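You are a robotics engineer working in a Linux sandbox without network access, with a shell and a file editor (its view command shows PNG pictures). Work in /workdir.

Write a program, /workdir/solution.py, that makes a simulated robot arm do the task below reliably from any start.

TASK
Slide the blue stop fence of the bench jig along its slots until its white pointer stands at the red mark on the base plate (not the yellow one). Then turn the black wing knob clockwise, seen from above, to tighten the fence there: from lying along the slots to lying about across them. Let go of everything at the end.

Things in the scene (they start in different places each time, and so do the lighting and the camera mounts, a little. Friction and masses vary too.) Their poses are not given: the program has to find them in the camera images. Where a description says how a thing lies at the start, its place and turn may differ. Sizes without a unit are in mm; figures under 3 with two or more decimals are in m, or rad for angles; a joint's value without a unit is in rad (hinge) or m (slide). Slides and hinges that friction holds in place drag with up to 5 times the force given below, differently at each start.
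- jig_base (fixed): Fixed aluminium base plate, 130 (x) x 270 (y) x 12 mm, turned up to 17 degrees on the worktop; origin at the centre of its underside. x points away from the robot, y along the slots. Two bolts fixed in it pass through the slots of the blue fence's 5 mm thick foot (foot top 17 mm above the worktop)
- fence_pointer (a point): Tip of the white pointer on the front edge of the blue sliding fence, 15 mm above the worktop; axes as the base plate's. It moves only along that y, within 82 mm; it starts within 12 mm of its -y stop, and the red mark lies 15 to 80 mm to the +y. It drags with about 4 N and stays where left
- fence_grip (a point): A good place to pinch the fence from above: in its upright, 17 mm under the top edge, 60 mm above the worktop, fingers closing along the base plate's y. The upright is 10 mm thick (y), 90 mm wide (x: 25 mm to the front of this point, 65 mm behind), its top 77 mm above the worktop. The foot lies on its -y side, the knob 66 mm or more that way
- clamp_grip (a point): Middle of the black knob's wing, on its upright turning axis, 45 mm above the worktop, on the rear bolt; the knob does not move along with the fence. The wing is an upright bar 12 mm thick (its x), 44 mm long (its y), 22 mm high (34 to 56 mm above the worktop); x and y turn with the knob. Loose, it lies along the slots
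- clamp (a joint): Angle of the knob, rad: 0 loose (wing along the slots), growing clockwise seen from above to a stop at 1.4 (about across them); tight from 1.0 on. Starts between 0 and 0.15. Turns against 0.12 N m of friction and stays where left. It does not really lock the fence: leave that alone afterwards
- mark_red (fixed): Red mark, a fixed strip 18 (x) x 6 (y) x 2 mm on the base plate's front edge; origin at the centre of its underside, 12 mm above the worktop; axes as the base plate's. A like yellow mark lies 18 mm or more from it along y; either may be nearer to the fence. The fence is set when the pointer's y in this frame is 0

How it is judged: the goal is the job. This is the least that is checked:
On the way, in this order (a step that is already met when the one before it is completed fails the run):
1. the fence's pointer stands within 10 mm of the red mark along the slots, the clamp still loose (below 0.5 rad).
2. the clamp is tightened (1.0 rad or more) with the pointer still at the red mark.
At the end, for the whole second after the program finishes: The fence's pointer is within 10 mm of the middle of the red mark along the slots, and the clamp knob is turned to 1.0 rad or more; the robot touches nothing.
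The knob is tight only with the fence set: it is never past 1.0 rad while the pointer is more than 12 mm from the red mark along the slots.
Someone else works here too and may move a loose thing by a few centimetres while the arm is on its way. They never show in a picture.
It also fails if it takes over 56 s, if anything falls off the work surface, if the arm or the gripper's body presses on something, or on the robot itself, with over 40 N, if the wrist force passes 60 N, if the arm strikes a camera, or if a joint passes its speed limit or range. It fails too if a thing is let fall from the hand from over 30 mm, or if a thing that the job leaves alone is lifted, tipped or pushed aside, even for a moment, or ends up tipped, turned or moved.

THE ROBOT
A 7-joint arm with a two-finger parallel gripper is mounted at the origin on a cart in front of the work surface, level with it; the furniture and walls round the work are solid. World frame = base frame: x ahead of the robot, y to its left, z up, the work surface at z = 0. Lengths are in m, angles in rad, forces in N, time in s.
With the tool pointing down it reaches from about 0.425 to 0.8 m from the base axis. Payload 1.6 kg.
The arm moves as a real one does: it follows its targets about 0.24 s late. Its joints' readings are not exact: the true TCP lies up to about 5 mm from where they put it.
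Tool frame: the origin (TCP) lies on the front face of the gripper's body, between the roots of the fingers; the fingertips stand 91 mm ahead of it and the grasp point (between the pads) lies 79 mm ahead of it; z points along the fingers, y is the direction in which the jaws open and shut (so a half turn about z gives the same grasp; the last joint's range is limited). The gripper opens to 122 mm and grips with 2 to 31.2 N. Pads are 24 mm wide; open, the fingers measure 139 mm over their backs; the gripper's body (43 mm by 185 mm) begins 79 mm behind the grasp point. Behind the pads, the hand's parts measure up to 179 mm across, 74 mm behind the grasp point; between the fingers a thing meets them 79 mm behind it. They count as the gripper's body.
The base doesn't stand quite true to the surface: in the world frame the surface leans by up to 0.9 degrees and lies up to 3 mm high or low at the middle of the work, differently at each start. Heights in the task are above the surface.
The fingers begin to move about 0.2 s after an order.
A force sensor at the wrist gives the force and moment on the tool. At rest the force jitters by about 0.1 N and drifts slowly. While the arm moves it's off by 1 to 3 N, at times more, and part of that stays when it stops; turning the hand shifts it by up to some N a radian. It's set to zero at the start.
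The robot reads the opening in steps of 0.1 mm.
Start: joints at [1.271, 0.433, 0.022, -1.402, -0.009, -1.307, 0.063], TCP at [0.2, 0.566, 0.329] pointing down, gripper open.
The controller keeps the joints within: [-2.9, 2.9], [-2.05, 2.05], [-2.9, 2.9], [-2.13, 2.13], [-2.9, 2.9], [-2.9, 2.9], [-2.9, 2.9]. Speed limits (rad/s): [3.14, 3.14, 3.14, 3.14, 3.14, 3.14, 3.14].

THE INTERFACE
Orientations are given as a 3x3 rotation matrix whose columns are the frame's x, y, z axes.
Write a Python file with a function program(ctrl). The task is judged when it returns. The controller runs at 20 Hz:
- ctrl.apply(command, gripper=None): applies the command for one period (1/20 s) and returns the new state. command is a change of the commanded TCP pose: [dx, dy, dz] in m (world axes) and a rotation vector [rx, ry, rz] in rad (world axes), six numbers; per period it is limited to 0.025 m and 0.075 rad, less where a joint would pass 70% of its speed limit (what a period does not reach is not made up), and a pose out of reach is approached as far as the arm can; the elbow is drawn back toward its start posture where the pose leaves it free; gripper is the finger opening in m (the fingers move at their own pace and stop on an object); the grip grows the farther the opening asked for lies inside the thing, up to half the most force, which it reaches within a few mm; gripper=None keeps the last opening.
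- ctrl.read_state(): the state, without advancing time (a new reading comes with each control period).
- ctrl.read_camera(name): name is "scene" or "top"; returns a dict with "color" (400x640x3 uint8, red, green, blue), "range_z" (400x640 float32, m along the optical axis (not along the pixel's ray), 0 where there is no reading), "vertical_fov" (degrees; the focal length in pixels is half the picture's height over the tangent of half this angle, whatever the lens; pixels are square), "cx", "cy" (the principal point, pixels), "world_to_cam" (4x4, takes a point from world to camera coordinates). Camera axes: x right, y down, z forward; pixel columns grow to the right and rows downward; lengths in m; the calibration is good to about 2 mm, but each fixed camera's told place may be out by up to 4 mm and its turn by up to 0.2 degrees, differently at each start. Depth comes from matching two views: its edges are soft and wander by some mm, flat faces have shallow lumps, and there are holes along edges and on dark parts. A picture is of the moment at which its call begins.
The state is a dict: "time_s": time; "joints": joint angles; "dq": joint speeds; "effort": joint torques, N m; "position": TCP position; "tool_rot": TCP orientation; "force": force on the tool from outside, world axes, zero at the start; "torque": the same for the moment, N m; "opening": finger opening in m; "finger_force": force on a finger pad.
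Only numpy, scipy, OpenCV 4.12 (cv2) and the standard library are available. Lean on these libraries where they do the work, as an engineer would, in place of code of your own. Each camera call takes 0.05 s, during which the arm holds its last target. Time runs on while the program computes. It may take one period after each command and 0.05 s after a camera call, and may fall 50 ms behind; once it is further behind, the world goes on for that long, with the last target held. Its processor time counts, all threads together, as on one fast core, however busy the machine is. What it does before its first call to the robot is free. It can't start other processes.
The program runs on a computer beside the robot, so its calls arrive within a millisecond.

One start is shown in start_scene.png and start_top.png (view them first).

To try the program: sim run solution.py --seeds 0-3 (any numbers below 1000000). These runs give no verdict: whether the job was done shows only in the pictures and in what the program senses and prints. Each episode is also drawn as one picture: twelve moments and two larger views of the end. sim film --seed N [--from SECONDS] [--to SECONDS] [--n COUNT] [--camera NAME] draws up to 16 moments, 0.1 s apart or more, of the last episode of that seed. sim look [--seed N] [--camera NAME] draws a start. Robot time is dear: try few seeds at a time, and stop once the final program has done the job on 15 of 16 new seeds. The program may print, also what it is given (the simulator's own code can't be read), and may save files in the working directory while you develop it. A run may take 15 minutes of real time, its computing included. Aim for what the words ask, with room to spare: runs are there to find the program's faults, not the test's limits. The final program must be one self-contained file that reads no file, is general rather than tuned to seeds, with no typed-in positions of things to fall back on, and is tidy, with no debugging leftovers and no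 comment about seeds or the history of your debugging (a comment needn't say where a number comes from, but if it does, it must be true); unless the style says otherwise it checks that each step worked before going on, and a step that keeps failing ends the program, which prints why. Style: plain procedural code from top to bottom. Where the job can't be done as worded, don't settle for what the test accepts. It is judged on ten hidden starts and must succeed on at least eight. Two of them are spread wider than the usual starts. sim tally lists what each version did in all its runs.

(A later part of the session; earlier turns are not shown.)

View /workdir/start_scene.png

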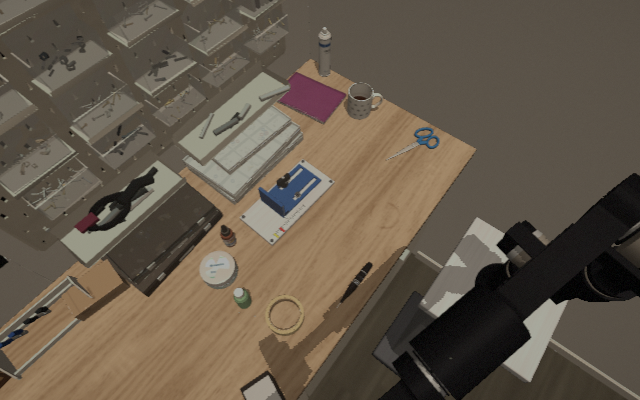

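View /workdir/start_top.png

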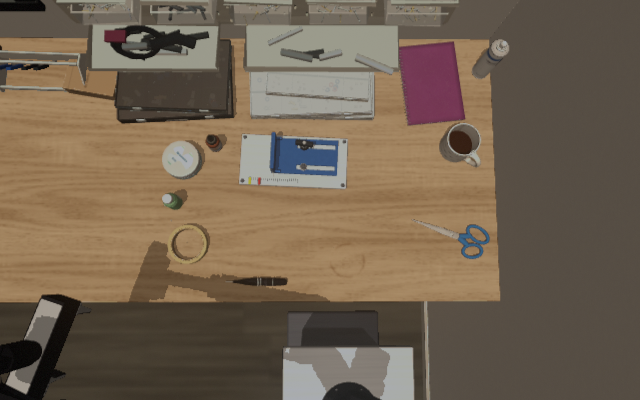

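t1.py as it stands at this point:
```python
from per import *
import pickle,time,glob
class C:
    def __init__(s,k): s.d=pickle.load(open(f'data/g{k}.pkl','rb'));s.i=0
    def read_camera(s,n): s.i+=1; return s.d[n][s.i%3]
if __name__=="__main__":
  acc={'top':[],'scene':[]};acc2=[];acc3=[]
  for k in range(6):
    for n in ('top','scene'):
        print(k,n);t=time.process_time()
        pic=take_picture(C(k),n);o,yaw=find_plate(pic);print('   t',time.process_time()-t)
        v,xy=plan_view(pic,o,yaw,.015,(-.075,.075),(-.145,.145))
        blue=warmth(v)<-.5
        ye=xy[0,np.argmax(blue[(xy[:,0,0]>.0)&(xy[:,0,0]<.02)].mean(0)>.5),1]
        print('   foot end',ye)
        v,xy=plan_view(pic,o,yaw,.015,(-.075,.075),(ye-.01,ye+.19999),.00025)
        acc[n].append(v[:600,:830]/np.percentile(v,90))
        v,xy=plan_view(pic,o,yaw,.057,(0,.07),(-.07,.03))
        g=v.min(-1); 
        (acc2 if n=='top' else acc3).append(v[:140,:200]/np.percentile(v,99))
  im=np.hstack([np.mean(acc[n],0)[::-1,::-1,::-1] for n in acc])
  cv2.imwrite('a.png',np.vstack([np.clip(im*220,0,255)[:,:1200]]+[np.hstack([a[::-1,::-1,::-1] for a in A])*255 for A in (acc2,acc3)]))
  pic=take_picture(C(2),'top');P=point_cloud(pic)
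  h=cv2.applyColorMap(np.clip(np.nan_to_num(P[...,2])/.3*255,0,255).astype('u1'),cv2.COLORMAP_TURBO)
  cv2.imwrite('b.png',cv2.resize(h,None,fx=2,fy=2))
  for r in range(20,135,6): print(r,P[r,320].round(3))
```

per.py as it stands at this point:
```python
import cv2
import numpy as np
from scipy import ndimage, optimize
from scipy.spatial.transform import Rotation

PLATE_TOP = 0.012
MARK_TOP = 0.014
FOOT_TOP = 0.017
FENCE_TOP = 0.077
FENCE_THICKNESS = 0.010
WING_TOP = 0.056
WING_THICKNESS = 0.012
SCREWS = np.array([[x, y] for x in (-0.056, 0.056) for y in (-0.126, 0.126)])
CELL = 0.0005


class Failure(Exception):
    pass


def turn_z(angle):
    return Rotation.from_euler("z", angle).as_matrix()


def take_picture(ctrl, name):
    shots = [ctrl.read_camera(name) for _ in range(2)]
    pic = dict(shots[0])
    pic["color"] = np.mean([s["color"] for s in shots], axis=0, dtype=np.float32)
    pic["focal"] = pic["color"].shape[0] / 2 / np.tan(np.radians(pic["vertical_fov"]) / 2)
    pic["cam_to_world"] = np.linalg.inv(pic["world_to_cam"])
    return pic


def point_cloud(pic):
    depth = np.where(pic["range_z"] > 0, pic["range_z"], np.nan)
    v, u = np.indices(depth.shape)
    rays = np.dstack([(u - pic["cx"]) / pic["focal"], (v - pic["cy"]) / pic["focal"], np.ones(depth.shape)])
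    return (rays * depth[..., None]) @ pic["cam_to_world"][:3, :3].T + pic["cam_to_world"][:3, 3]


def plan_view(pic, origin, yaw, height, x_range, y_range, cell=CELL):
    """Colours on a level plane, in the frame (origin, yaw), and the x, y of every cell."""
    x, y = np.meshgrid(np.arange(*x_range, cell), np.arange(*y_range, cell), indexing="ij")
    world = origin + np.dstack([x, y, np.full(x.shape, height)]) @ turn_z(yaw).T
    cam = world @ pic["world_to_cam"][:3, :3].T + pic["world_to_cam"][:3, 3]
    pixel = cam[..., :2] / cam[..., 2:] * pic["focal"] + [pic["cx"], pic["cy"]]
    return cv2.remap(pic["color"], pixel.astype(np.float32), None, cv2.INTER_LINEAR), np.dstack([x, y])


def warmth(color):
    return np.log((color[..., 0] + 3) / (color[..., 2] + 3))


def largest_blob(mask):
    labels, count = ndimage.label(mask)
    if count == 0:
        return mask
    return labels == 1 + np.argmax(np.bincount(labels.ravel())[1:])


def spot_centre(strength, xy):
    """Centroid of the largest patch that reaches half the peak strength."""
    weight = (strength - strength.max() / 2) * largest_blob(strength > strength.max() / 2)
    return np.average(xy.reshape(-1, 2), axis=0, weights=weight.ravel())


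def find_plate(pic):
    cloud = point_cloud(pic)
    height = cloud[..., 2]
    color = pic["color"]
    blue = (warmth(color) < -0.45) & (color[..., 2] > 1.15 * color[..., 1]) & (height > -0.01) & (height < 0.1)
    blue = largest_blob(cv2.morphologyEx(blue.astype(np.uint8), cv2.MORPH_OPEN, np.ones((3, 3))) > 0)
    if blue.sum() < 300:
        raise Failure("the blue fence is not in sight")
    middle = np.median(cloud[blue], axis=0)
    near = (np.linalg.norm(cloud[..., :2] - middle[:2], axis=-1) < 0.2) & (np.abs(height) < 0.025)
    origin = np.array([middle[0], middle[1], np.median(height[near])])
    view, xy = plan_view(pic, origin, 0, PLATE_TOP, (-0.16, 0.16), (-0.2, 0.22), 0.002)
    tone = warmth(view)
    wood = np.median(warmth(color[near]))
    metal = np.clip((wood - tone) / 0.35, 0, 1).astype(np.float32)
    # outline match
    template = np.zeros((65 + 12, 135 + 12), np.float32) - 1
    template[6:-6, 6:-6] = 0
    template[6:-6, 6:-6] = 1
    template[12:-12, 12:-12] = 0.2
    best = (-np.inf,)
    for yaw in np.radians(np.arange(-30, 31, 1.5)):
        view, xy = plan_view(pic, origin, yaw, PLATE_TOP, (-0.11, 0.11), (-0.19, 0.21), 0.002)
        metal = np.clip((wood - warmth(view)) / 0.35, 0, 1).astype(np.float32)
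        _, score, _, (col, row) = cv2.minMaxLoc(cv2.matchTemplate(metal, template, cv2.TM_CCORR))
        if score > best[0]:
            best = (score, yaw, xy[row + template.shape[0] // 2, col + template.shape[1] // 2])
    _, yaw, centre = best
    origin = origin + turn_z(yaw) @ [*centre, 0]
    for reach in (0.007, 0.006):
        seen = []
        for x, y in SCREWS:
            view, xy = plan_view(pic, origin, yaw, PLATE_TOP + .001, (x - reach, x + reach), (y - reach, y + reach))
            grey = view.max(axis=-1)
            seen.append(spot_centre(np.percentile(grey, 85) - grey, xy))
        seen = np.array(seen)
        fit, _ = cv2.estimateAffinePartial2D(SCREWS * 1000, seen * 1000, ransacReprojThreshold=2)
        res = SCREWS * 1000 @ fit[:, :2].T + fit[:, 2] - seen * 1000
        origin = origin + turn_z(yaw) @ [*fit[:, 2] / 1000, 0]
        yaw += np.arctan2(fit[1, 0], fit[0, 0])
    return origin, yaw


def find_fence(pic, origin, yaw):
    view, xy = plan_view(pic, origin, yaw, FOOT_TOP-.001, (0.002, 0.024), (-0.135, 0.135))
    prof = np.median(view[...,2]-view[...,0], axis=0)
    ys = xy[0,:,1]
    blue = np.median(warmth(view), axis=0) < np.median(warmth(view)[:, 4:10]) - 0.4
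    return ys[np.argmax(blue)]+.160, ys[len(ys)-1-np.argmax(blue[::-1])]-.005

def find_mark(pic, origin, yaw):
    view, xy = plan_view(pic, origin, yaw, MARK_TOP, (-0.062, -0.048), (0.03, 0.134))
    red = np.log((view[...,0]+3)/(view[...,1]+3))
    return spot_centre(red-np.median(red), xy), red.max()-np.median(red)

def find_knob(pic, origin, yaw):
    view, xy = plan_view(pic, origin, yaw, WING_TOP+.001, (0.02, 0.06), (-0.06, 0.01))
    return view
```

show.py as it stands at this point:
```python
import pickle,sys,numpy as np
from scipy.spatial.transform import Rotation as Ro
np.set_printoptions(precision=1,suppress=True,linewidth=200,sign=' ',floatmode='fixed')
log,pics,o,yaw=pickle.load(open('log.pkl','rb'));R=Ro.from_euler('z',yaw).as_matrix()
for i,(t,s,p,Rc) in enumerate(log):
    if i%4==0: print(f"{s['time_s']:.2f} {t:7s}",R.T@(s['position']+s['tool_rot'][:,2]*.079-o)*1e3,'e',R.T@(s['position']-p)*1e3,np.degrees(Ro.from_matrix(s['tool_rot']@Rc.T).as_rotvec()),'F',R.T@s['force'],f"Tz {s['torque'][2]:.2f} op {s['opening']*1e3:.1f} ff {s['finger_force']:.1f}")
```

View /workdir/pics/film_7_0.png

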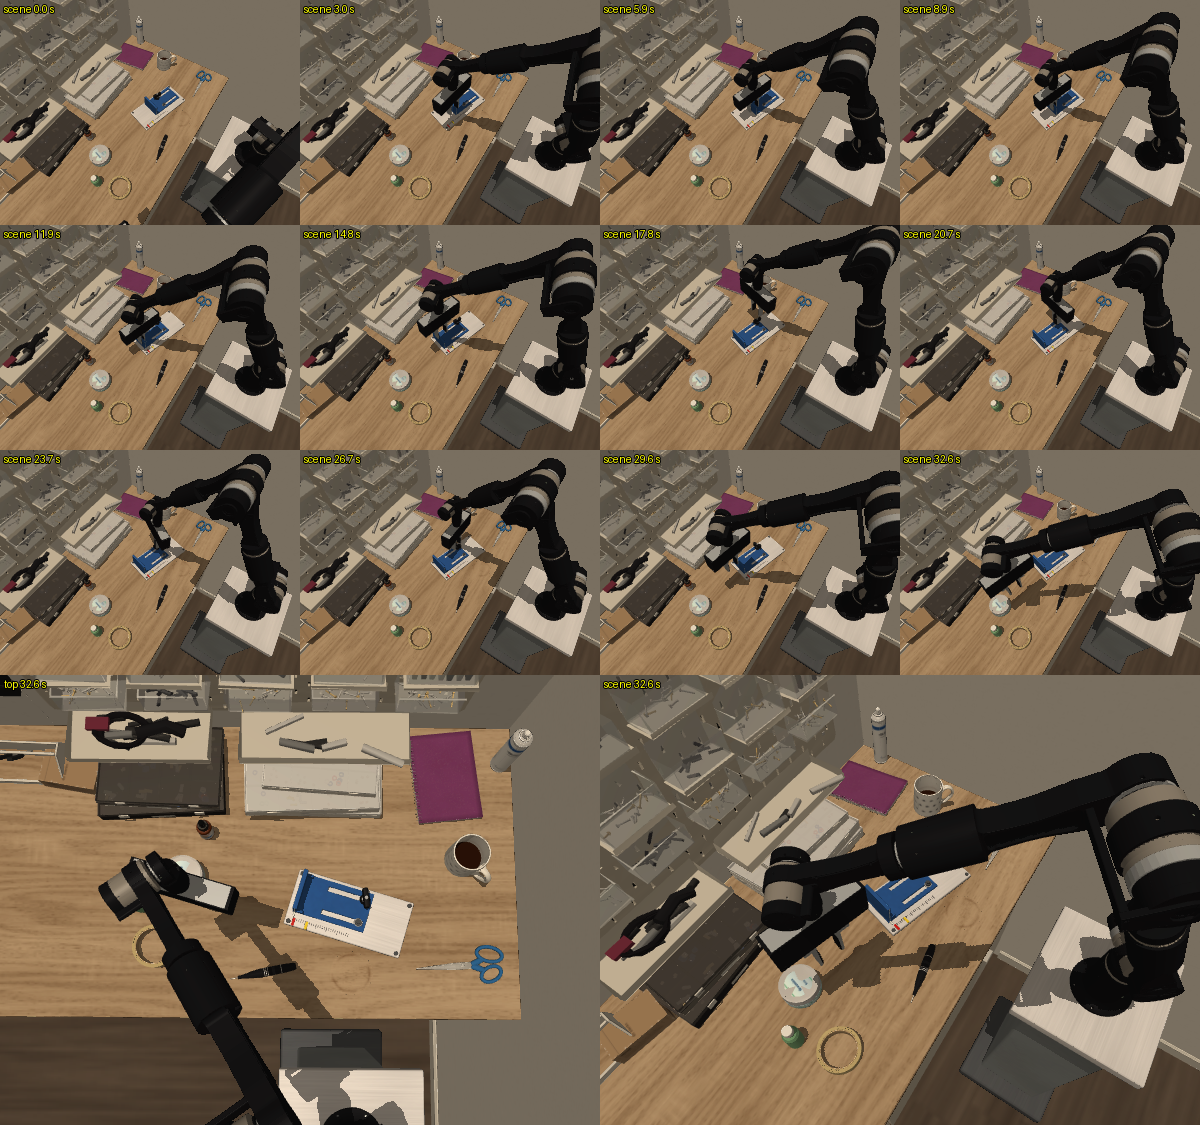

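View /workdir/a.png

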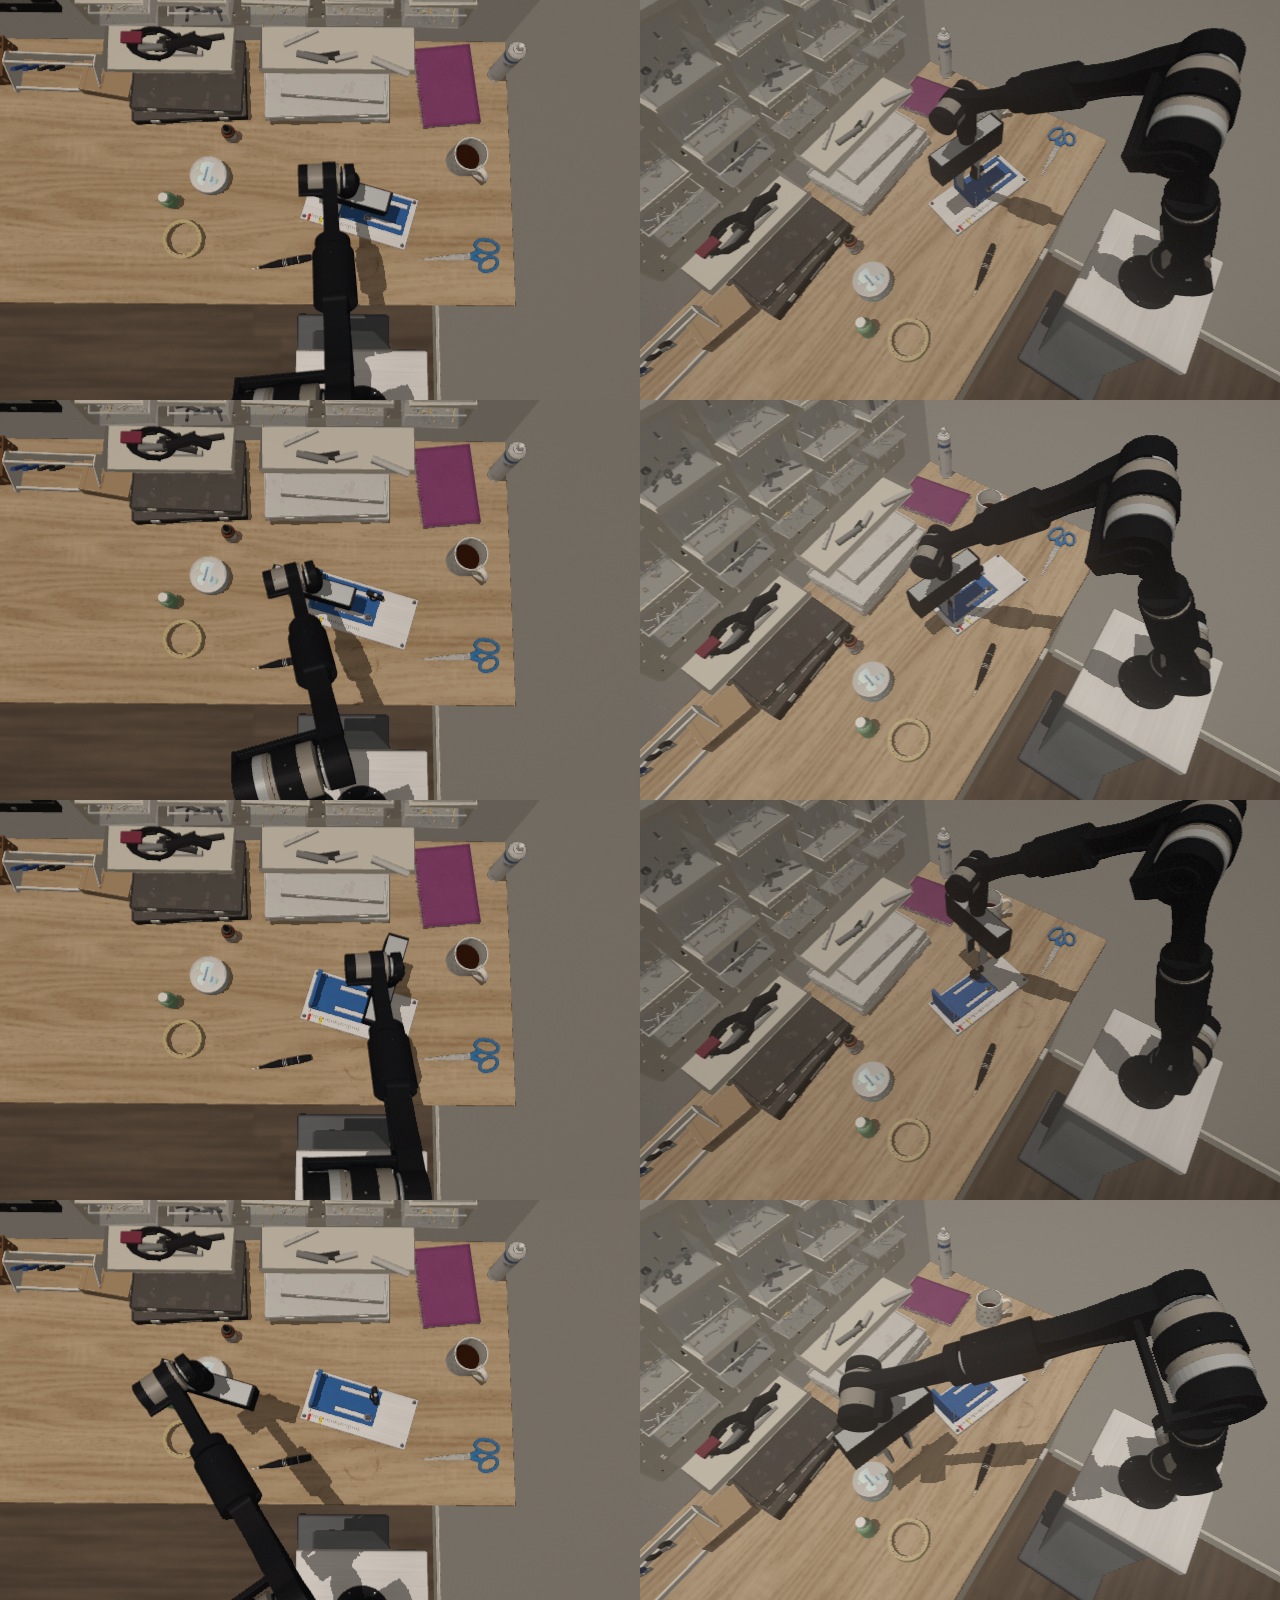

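```bash
cd /workdir; cat > solution.py <<'E'
"""Slide the jig's fence to the red mark, then tighten the wing knob.

Places on the jig are given in the base plate's frame: x away from the robot, y along
the slots, z the height above the worktop. Units are m, rad, N and s.
"""
import cv2
import numpy as np
from scipy import ndimage
from scipy.spatial.transform import Rotation

# The jig's shape
PLATE_SIZE = np.array([0.130, 0.270])
PLATE_TOP = 0.012
CORNER_SCREWS = np.array([[x, y] for x in (-0.056, 0.056) for y in (-0.126, 0.126)])
MARK_TOP = 0.014
FOOT_TOP = 0.017
FOOT_END_TO_POINTER = 0.160     # the pointer lies in the mid-plane of the upright
FENCE_GRIP_X = -0.007
FENCE_GRIP_HEIGHT = 0.060
FENCE_THICKNESS = 0.010
WING_TOP = 0.056
WING_LENGTH = 0.044
WING_THICKNESS = 0.012
WING_GRIP_HEIGHT = 0.052        # keeps the fingertips above the hub under the wing
CAP_RADIUS = 0.004
KNOB_STOP = 1.4

# The robot
PERIOD = 0.05
GRASP_POINT = np.array([0, 0, 0.079])
TOOL_DOWN = np.diag([1.0, -1.0, -1.0])
OPEN = 0.044
HOVER_HEIGHT = 0.135
LOOK_HEIGHT = 0.2
LOOK_RADIUS = 0.56
LOOK_SWING = 0.62               # the arm turns this far aside to clear the top camera's view
GIVE = 0.0005                   # m/N by which the hand yields while it holds something
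LANDING_FORCE = 8.0
MAX_FORCE = 35.0

# What counts as done, and the last moments at which another try still fits in
FENCE_AIM = 0.003
FENCE_ACCEPT = 0.006
KNOB_ACCEPT = 1.15
LAST_FENCE_TRY = 29.0
LAST_KNOB_TRY = 40.0


# ---------------------------------------------------------------- seeing

def turn_z(angle):
    return Rotation.from_euler("z", angle).as_matrix()


def to_world(plate, points):
    return plate["origin"] + np.asarray(points) @ turn_z(plate["yaw"]).T


def take_picture(ctrl, name):
    shots = [ctrl.read_camera(name) for _ in range(2)]
    pic = dict(shots[0])
    pic["color"] = np.mean([shot["color"] for shot in shots], axis=0, dtype=np.float32)
    pic["focal"] = pic["color"].shape[0] / 2 / np.tan(np.radians(pic["vertical_fov"]) / 2)
    return pic


def point_cloud(pic):
    depth = np.where(pic["range_z"] > 0, pic["range_z"], np.nan)
    v, u = np.indices(depth.shape)
    rays = np.dstack([(u - pic["cx"]) / pic["focal"], (v - pic["cy"]) / pic["focal"], np.ones(depth.shape)])
    cam_to_world = np.linalg.inv(pic["world_to_cam"])
    return (rays * depth[..., None]) @ cam_to_world[:3, :3].T + cam_to_world[:3, 3]


def plan_view(pic, plate, height, x_range, y_range, cell=0.0005):
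    """The picture laid onto a level plane in the plate's frame, and each cell's (x, y)."""
    x, y = np.meshgrid(np.arange(*x_range, cell), np.arange(*y_range, cell), indexing="ij")
    world = to_world(plate, np.dstack([x, y, np.full(x.shape, height)]))
    cam = world @ pic["world_to_cam"][:3, :3].T + pic["world_to_cam"][:3, 3]
    pixels = cam[..., :2] / cam[..., 2:] * pic["focal"] + [pic["cx"], pic["cy"]]
    return cv2.remap(pic["color"], pixels.astype(np.float32), None, cv2.INTER_LINEAR), np.dstack([x, y])


def warmth(color):
    """Log of red over blue: high on wood, about 0 on metal, low on the fence, in light or shade."""
    return np.log((color[..., 0] + 3) / (color[..., 2] + 3))


def largest_blob(mask):
    labels, count = ndimage.label(mask)
    return labels == 1 + np.argmax(np.bincount(labels.ravel())[1:]) if count else mask


def spot_centre(strength, xy):
    """Centroid of the largest patch that reaches half the peak strength."""
    excess = strength - strength.max() / 2
    weight = excess * largest_blob(excess > 0)
    if weight.sum() <= 0:
        raise RuntimeError("a feature of the jig is hidden")
    return np.average(xy.reshape(-1, 2), axis=0, weights=weight.ravel())


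def best_match(image, template, xy, method):
    """Score and centre of the template's best place in a plan view."""
    scores = cv2.matchTemplate(image.astype(np.float32), template.astype(np.float32), method)
    _, score, _, (col, row) = cv2.minMaxLoc(scores)
    return score, xy[row + template.shape[0] // 2, col + template.shape[1] // 2]


def find_plate(pic):
    """The base plate's pose: roughly from the blue fence, then its outline, then its corner screws."""
    color, cloud = pic["color"], point_cloud(pic)
    height, tone = cloud[..., 2], warmth(color)
    blue = (tone < -0.45) & (color[..., 2] > 1.15 * color[..., 1]) & (height > -0.01) & (height < 0.1)
    blue = largest_blob(ndimage.binary_opening(blue, np.ones((3, 3))))
    if blue.sum() < 300:
        raise RuntimeError("the blue fence is not in sight")
    middle = np.median(cloud[blue], axis=0)
    worktop = (np.linalg.norm(cloud[..., :2] - middle[:2], axis=-1) < 0.2) & (np.abs(height) < 0.025)
    wood = np.median(tone[worktop])
    origin = np.array([*middle[:2], np.median(height[worktop & (tone > wood - 0.1)])])

    cell, rim = 0.002, 6
    outline = np.pad(np.ones(np.rint(PLATE_SIZE / cell).astype(int)), rim, constant_values=-1)
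    outline[2 * rim:-2 * rim, 2 * rim:-2 * rim] = 0.2
    matches = []
    for yaw in np.radians(np.arange(-30, 31, 1.5)):
        view, xy = plan_view(pic, {"origin": origin, "yaw": yaw}, PLATE_TOP, (-0.12, 0.11), (-0.19, 0.21), cell)
        not_wood = np.clip((wood - warmth(view)) / 0.35, 0, 1)
        matches.append((*best_match(not_wood, outline, xy, cv2.TM_CCORR), yaw))
    _, centre, yaw = max(matches, key=lambda match: match[0])
    plate = {"origin": origin + turn_z(yaw) @ [*centre, 0], "yaw": yaw}

    for reach in (0.007, 0.006):
        seen = []
        for x, y in CORNER_SCREWS:
            view, xy = plan_view(pic, plate, PLATE_TOP + 0.001, (x - reach, x + reach), (y - reach, y + reach))
            brightness = view.max(axis=-1)
            seen.append(spot_centre(np.percentile(brightness, 85) - brightness, xy))
        fit, inliers = cv2.estimateAffinePartial2D(CORNER_SCREWS * 1000, np.array(seen) * 1000,
                                                   ransacReprojThreshold=2.5)
        if fit is None or inliers.sum() < 3 or abs(np.hypot(*fit[:, 0]) - 1) > 0.025:
            raise RuntimeError("the base plate's corner screws do not fit its outline")
        plate = {"origin": to_world(plate, [*fit[:, 2] / 1000, 0]),
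                 "yaw": plate["yaw"] + np.arctan2(fit[1, 0], fit[0, 0])}
    return plate


def find_mark(pic, plate):
    """The red mark's y."""
    view, xy = plan_view(pic, plate, MARK_TOP, (-0.062, -0.048), (0.0, 0.132))
    redness = np.log((view[..., 0] + 3) / (view[..., 1] + 3))
    redness -= np.median(redness)
    if redness.max() < 0.4:
        raise RuntimeError("the red mark is not in sight")
    return spot_centre(redness, xy)[1]


def find_pointer(pic, plate):
    """The pointer's y. White on bare metal it hardly shows, so the end of the blue foot is measured."""
    view, xy = plan_view(pic, plate, FOOT_TOP, (0.002, 0.022), (-0.130, 0.132))
    tone = np.median(warmth(view), axis=0)
    metal = np.median(tone[:10])
    blue = np.flatnonzero(largest_blob(tone < metal - 0.35))
    ys = xy[0, blue, 1]
    if len(ys) == 0 or abs(np.ptp(ys) - FOOT_END_TO_POINTER - FENCE_THICKNESS / 2) > 0.015:
        raise RuntimeError("the fence's foot is not seen whole")
    return ys[0] + FOOT_END_TO_POINTER


def find_knob(pic, plate):
    """The knob's (x, y) and clockwise angle, from its black wing with the bright cap in the middle."""
    cell = 0.001
    view, xy = plan_view(pic, plate, WING_TOP, (0.0, 0.078), (-0.075, 0.025), cell)
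    brightness = view.max(axis=-1)
    lightness = np.log(np.clip(brightness, 10, np.median(brightness)))
    dx, dy = np.mgrid[-26:27, -26:27] * cell
    matches = []
    for angle in np.arange(-0.2, KNOB_STOP + 0.25, 0.025):
        along = dx * np.sin(angle) + dy * np.cos(angle)
        across = dx * np.cos(angle) - dy * np.sin(angle)
        outside = np.maximum(np.abs(along) - WING_LENGTH / 2, np.abs(across) - WING_THICKNESS / 2)
        template = np.clip(outside / (2 * cell), -0.5, 0.5)
        template[np.hypot(dx, dy) < CAP_RADIUS] = 1.5
        matches.append((*best_match(lightness, template, xy, cv2.TM_CCOEFF_NORMED), angle))
    score, centre, angle = max(matches, key=lambda match: match[0])
    if score < 0.4:
        raise RuntimeError("the wing knob is not in sight")
    return centre, angle


def look(ctrl, name, measure):
    """Measure something in a camera's picture, with fresh pictures if that fails."""
    for _ in range(3):
        try:
            return measure(take_picture(ctrl, name))
        except RuntimeError as error:
            reason = error
    raise RuntimeError(f"{reason} ({name} camera)")


def locate_jig(ctrl):
    """The plate as the top camera sees it, and the best guess at where it really lies."""
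    seen = look(ctrl, "top", find_plate)
    try:
        other = look(ctrl, "scene", find_plate)
    except RuntimeError as error:
        print(f"going by the top camera alone: {error}")
        other = seen
    if np.linalg.norm(other["origin"] - seen["origin"]) > 0.025:
        raise RuntimeError("the cameras disagree about where the jig lies")
    return seen, {"origin": (seen["origin"] + other["origin"]) / 2, "yaw": seen["yaw"]}


# ---------------------------------------------------------------- moving

def hand_rotation(plate, turn):
    """Tool pointing down; at turn 0 the jaws close along the slots."""
    return turn_z(plate["yaw"] + turn) @ TOOL_DOWN


def grasp_point(state):
    return state["position"] + state["tool_rot"] @ GRASP_POINT


def command(ctrl, target, point, rotation, opening=None):
    """One period towards a pose of the grasp point. `target` keeps track of the commanded TCP pose."""
    shift = point - rotation @ GRASP_POINT - target["position"]
    shift *= 0.024 / max(np.linalg.norm(shift), 0.024)
    spin = Rotation.from_matrix(rotation @ target["rotation"].T).as_rotvec()
    spin *= 0.074 / max(np.linalg.norm(spin), 0.074)
    target["position"] = target["position"] + shift
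    target["rotation"] = Rotation.from_rotvec(spin).as_matrix() @ target["rotation"]
    return ctrl.apply(np.concatenate([shift, spin]), gripper=opening)


def target_point(target):
    return target["position"] + target["rotation"] @ GRASP_POINT


def ease(duration):
    """Fractions of the way, one per period, for a smooth start and stop."""
    steps = int(np.ceil(duration / PERIOD))
    return (1 - np.cos(np.pi * np.arange(1, steps + 1) / steps)) / 2


def move(ctrl, target, point, rotation, speed=0.22, opening=None, settle=0.0, stop_force=None):
    """A straight move in free space. Returns False if it met more than stop_force on the way."""
    start, start_rotation = target_point(target), target["rotation"]
    spin = Rotation.from_matrix(rotation @ start_rotation.T).as_rotvec()
    duration = max(np.linalg.norm(point - start) / speed, np.linalg.norm(spin) / 0.85, 0.6)
    zero = ctrl.read_state()["force"]
    for part in [*ease(duration), *np.ones(round(settle / PERIOD))]:
        state = command(ctrl, target, start + part * (point - start),
                        Rotation.from_rotvec(part * spin).as_matrix() @ start_rotation, opening)
        if stop_force and np.linalg.norm(state["force"] - zero) > stop_force:
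            command(ctrl, target, grasp_point(state), target["rotation"])
            return False
    return True


def yielding_point(ctrl, zero):
    """A target that lets the hand go where the force on it pushes."""
    state = ctrl.read_state()
    return grasp_point(state) + GIVE * (state["force"] - zero)


def relax(ctrl, target, zero, duration):
    for _ in range(round(duration / PERIOD)):
        command(ctrl, target, yielding_point(ctrl, zero), target["rotation"])


def lift(ctrl, target, plate):
    above = np.array([*target_point(target)[:2], plate["origin"][2] + HOVER_HEIGHT])
    move(ctrl, target, above, target["rotation"], speed=0.1, opening=OPEN, settle=0.1)


def stand_aside(ctrl, target, plate):
    bearing = np.arctan2(plate["origin"][1], plate["origin"][0]) + LOOK_SWING
    point = np.array([LOOK_RADIUS * np.cos(bearing), LOOK_RADIUS * np.sin(bearing), LOOK_HEIGHT])
    move(ctrl, target, point, TOOL_DOWN, opening=OPEN, settle=0.25)


def pinch(ctrl, target, plate, place, turn, thickness):
    """Come down over an upright bar and close on it, letting it centre the hand.

    Returns the force reading from just before contact, or None if the bar is not held.
    """
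    rotation = hand_rotation(plate, turn)
    move(ctrl, target, to_world(plate, [*place[:2], HOVER_HEIGHT]), rotation, opening=OPEN, settle=0.3)
    if not move(ctrl, target, to_world(plate, place), rotation, speed=0.06, settle=0.4, stop_force=LANDING_FORCE):
        print("the fingers met something on the way down")
        return None
    zero = ctrl.read_state()["force"]
    for opening in np.arange(OPEN, 0, -0.0016):
        command(ctrl, target, yielding_point(ctrl, zero), rotation, opening)
    command(ctrl, target, yielding_point(ctrl, zero), rotation, 0.0)
    relax(ctrl, target, zero, 0.4)
    state = ctrl.read_state()
    if abs(state["opening"] - thickness) > 0.005 or state["finger_force"] < 5:
        print(f"no proper grip: the fingers closed to {state['opening'] * 1000:.1f} mm")
        return None
    return zero


def let_go(ctrl, target, zero):
    """Take the load off the arm first: otherwise it springs on as the fingers open."""
    relax(ctrl, target, zero, 0.4)
    for _ in range(30):
        if np.linalg.norm(ctrl.read_state()["force"] - zero) < 1.5:
            break
        relax(ctrl, target, zero, PERIOD)


def open_hand(ctrl, target):
    for _ in range(10):
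        command(ctrl, target, target_point(target), target["rotation"], OPEN)


# ---------------------------------------------------------------- the job

def slide_fence(ctrl, target, plate, pointer, mark):
    """One try at sliding the fence. Returns how far along y the hand found it from where it was seen."""
    place = np.array([FENCE_GRIP_X, pointer, FENCE_GRIP_HEIGHT])
    slots = turn_z(plate["yaw"])[:, 1]
    offset = 0.0
    zero = pinch(ctrl, target, plate, place, 0.0, FENCE_THICKNESS)
    if zero is not None:
        start = grasp_point(ctrl.read_state()) @ slots
        offset = start - to_world(plate, place) @ slots
        travel = mark - pointer
        for part in [*ease(0.8 + abs(travel) / 0.035), *np.ones(30)]:
            point = yielding_point(ctrl, zero)
            point += (start + part * travel - point @ slots) * slots
            state = command(ctrl, target, point, target["rotation"])
            to_go = (start + travel - grasp_point(state) @ slots) * np.sign(travel)
            if to_go < 0.0007:
                break
            if np.linalg.norm(state["force"] - zero) > MAX_FORCE:
                print("the fence is blocked")
                break
        let_go(ctrl, target, zero)
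    open_hand(ctrl, target)
    lift(ctrl, target, plate)
    return offset


def turn_knob(ctrl, target, plate, place, angle):
    """One try at turning the knob clockwise from `angle` to its stop."""
    zero = pinch(ctrl, target, plate, place, np.pi / 2 - angle, WING_THICKNESS)
    if zero is not None:
        sweep = KNOB_STOP - angle
        for part in [*ease(0.6 + sweep / 0.6), *np.ones(6)]:
            rotation = hand_rotation(plate, np.pi / 2 - angle - part * sweep)
            state = command(ctrl, target, yielding_point(ctrl, zero), rotation)
            if np.linalg.norm(state["force"] - zero) > MAX_FORCE:
                print("the knob is blocked")
                break
        let_go(ctrl, target, zero)
    open_hand(ctrl, target)
    lift(ctrl, target, plate)


def set_and_clamp(ctrl):
    state = ctrl.read_state()
    target = {"position": state["position"], "rotation": state["tool_rot"]}
    seen, plate = locate_jig(ctrl)
    mark = look(ctrl, "top", lambda pic: find_mark(pic, seen))

    def inspect():
        stand_aside(ctrl, target, plate)
        pointer, (knob, angle) = look(ctrl, "top", lambda pic: (find_pointer(pic, seen), find_knob(pic, seen)))
        print(f"pointer {(pointer - mark) * 1000:+.1f} mm from the red mark, knob at {angle:.2f} rad")
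        return pointer, knob, angle

    pointer, knob, angle = inspect()
    while abs(pointer - mark) > FENCE_AIM and ctrl.read_state()["time_s"] < LAST_FENCE_TRY:
        offset = slide_fence(ctrl, target, plate, pointer, mark)
        plate["origin"] = to_world(plate, [0, offset, 0])
        pointer, knob, angle = inspect()
    if abs(pointer - mark) > FENCE_ACCEPT:
        raise RuntimeError("the fence did not come to the red mark, so the knob is left loose")

    grip_height = WING_GRIP_HEIGHT
    while angle < KNOB_ACCEPT and ctrl.read_state()["time_s"] < LAST_KNOB_TRY:
        turn_knob(ctrl, target, plate, np.array([*knob, grip_height]), angle)
        pointer, knob, angle = inspect()
        grip_height += 0.005
        if abs(pointer - mark) > FENCE_ACCEPT:
            raise RuntimeError("the fence moved while the knob was being turned")
    if angle < KNOB_ACCEPT:
        raise RuntimeError("the knob did not turn far enough")


def program(ctrl):
    try:
        set_and_clamp(ctrl)
        print("done: the fence is set and clamped")
    except RuntimeError as error:
        print(f"stopped: {error}")
E
cat > t2.py <<'E'
from solution import *
from t1 import C
import pickle
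for k in range(6):
    seen,pl=locate_jig(C(k));pic=take_picture(C(k),'top')
    print(k,seen,find_mark(pic,seen),find_pointer(pic,seen),find_knob(pic,seen))
log,pics,o,yaw=pickle.load(open('log0.pkl','rb'))
seen,pl=locate_jig(C(3));pic=pics['end'][0];print(find_pointer(pic,seen),find_knob(pic,seen))
E
python3 t2.py
cat > mkdev.sh <<'E'
cat solution.py > dev.py
cat >> dev.py <<'F'

import pickle, sys, os, time
_prog=program
class W:
    def __init__(s,c): s.c=c;s.log=[];s.pics=[];s.p=None
    def read_state(s):
        st=s.c.read_state()
        if s.p is None: s.p=st['position'].copy();s.R=st['tool_rot'].copy()
        return st
    def read_camera(s,n):
        r=s.c.read_camera(n);s.pics.append((n,r));return r
    def apply(s,a,gripper=None):
        st=s.c.apply(a,gripper);s.p=s.p+a[:3];s.R=Rotation.from_rotvec(a[3:]).as_matrix()@s.R
        f=sys._getframe(2);s.log.append((f.f_back.f_code.co_name[:6]+'/'+f.f_code.co_name[:6],st,s.p,s.R));return st
_loc=locate_jig;G={}
def locate_jig(c):
    r=_loc(c);G['o']=r[1]['origin'].copy();G['y']=r[1]['yaw'];print(r);return r
def program(ctrl):
    w=W(ctrl);_prog(w);n=f"data/r{G['o'][0]*1e4:.0f}_{G['o'][1]*1e4:.0f}.pkl";print(n)
    pickle.dump((w.log,w.pics,G['o'],G['y']),open(n,'wb'))
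F
E
sed -i "s/open('log.pkl'/open(sys.argv[1]/; s/{t:7s}/{t:13s}/" show.py
```

```text
0 {'origin': array([ 5.74169372e-01,  1.71344154e-02, -2.89435030e-04]), 'yaw': np.float64(0.04994549056468245)} 0.10535944987346502 0.049000000000000016 (array([ 0.035, -0.024]), np.float64(0.0749999999999999))
1 {'origin': array([0.50786167, 0.03869003, 0.00508338]), 'yaw': np.float64(-0.24712417546179408)} 0.11072306401295558 0.05000000000000002 (array([ 0.037, -0.025]), np.float64(0.0749999999999999))
2 {'origin': array([0.57806515, 0.00373303, 0.00077238]), 'yaw': np.float64(0.26754958109586346)} 0.10363814973080705 0.05100000000000002 (array([ 0.037, -0.024]), np.float64(-0.02500000000000005))
3 {'origin': array([0.49652484, 0.00510542, 0.00256624]), 'yaw': np.float64(-0.2935043194759522)} 0.11386485940827626 0.04200000000000001 (array([ 0.037, -0.025]), np.float64(0.09999999999999992))
4 {'origin': array([ 0.58476595,  0.05087624, -0.00410394]), 'yaw': np.float64(-0.13239657002863603)} 0.07770844625968595 0.05300000000000002 (array([ 0.036, -0.025]), np.float64(0.12499999999999994))
5 {'origin': array([ 0.5882959 ,  0.08705681, -0.00102027]), 'yaw': np.float64(-0.25457769415221143)} 0.10979418890270086 0.05150000000000002 (array([ 0.037, -0.024]), np.float64(0.17499999999999988))
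0.11850000000000008 (array([ 0.038, -0.025]), np.float64(1.1749999999999998))
```

```bash
cd /workdir; python3 - <<'E'
s=open('solution.py').read()
s=s.replace('''        raise RuntimeError("the wing knob is not in sight")
    return centre, angle
''','''        raise RuntimeError("the wing knob is not in sight")
    view, xy = plan_view(pic, plate, WING_TOP, *[(c - 0.005, c + 0.005) for c in centre])
    return spot_centre(view.min(axis=-1), xy), angle
''')
open('solution.py','w').write(s)
E
python3 t2.py | cut -c 90-; sh mkdev.sh; sim run dev.py --seeds 1-3
```

```text
4(0.04994549056468245)} 0.10535944987346502 0.049000000000000016 (array([ 0.03772959, -0.02472039]), np.float64(0.0749999999999999))
6179408)} 0.11072306401295558 0.05000000000000002 (array([ 0.03869014, -0.02476468]), np.float64(0.0749999999999999))
586346)} 0.10363814973080705 0.05100000000000002 (array([ 0.03934952, -0.0251278 ]), np.float64(-0.02500000000000005))
759522)} 0.11386485940827626 0.04200000000000001 (array([ 0.03904907, -0.02537905]), np.float64(0.09999999999999992))
7002863603)} 0.07770844625968595 0.05300000000000002 (array([ 0.03851433, -0.02559629]), np.float64(0.12499999999999994))
9415221143)} 0.10979418890270086 0.05150000000000002 (array([ 0.03915621, -0.02449359]), np.float64(0.17499999999999988))

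seed 1: ran (30.38 s, 0.13 s of it while the program computed)
  peaks (forces smoothed over 0.04 s; joint_speed as a share of its limit): {'wrist_N': 7.81, 'joint_speed': 0.29}
  printed:
    ({'origin': array([5.78131543e-01, 3.70603265e-03, 3.61762648e-04]), 'yaw': np.float64(0.2675819283394923)}, {'origin': array([ 0.58121388,  0.00155745, -0.00275828]), 'yaw': np.float64(0.2675819283394923)})
    pointer -52.7 mm from the red mark, knob at -0.03 rad
    pointer -14.7 mm from the red mark, knob at -0.03 rad
    pointer -24.7 mm from the red mark, knob at -0.03 rad
    stopped: the fence did not come to the red mark, so the knob is left loose
    data/r5812_16.pkl
seed 2: ran (30.15 s, 0.15 s of it while the program computed)
  peaks (forces smoothed over 0.04 s; joint_speed as a share of its limit): {'wrist_N': 16.83, 'joint_speed': 0.55}
  printed:
    ({'origin': array([0.50785361, 0.03869415, 0.00511846]), 'yaw': np.float64(-0.24714118069072227)}, {'origin': array([ 0.50638486,  0.0406891 , -0.00076285]), 'yaw': np.float64(-0.24714118069072227)})
    pointer -60.7 mm from the red mark, knob at 0.07 rad
    pointer +1.3 mm from the red mark, knob at 0.07 rad
    pointer +1.3 mm from the red mark, knob at 1.40 rad
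    done: the fence is set and clamped
    data/r5064_407.pkl
seed 3: ran (30.52 s, 0.17 s of it while the program computed)
  peaks (forces smoothed over 0.04 s; joint_speed as a share of its limit): {'wrist_N': 14.88, 'joint_speed': 0.57}
  printed:
    ({'origin': array([ 5.74156902e-01,  1.71402570e-02, -2.36529421e-04]), 'yaw': np.float64(0.049933042520286984)}, {'origin': array([0.57451252, 0.02016214, 0.00102016]), 'yaw': np.float64(0.049933042520286984)})
    pointer -56.3 mm from the red mark, knob at 0.07 rad
    pointer +1.7 mm from the red mark, knob at 0.07 rad
    pointer +1.7 mm from the red mark, knob at 1.35 rad
    done: the fence is set and clamped
    data/r5745_202.pkl
seed 1 drawn, picture: /workdir/pics/film_10_1.png
seed 2 drawn, picture: /workdir/pics/film_10_2.png
seed 3 drawn, picture: /workdir/pics/film_10_3.png
3 run
```

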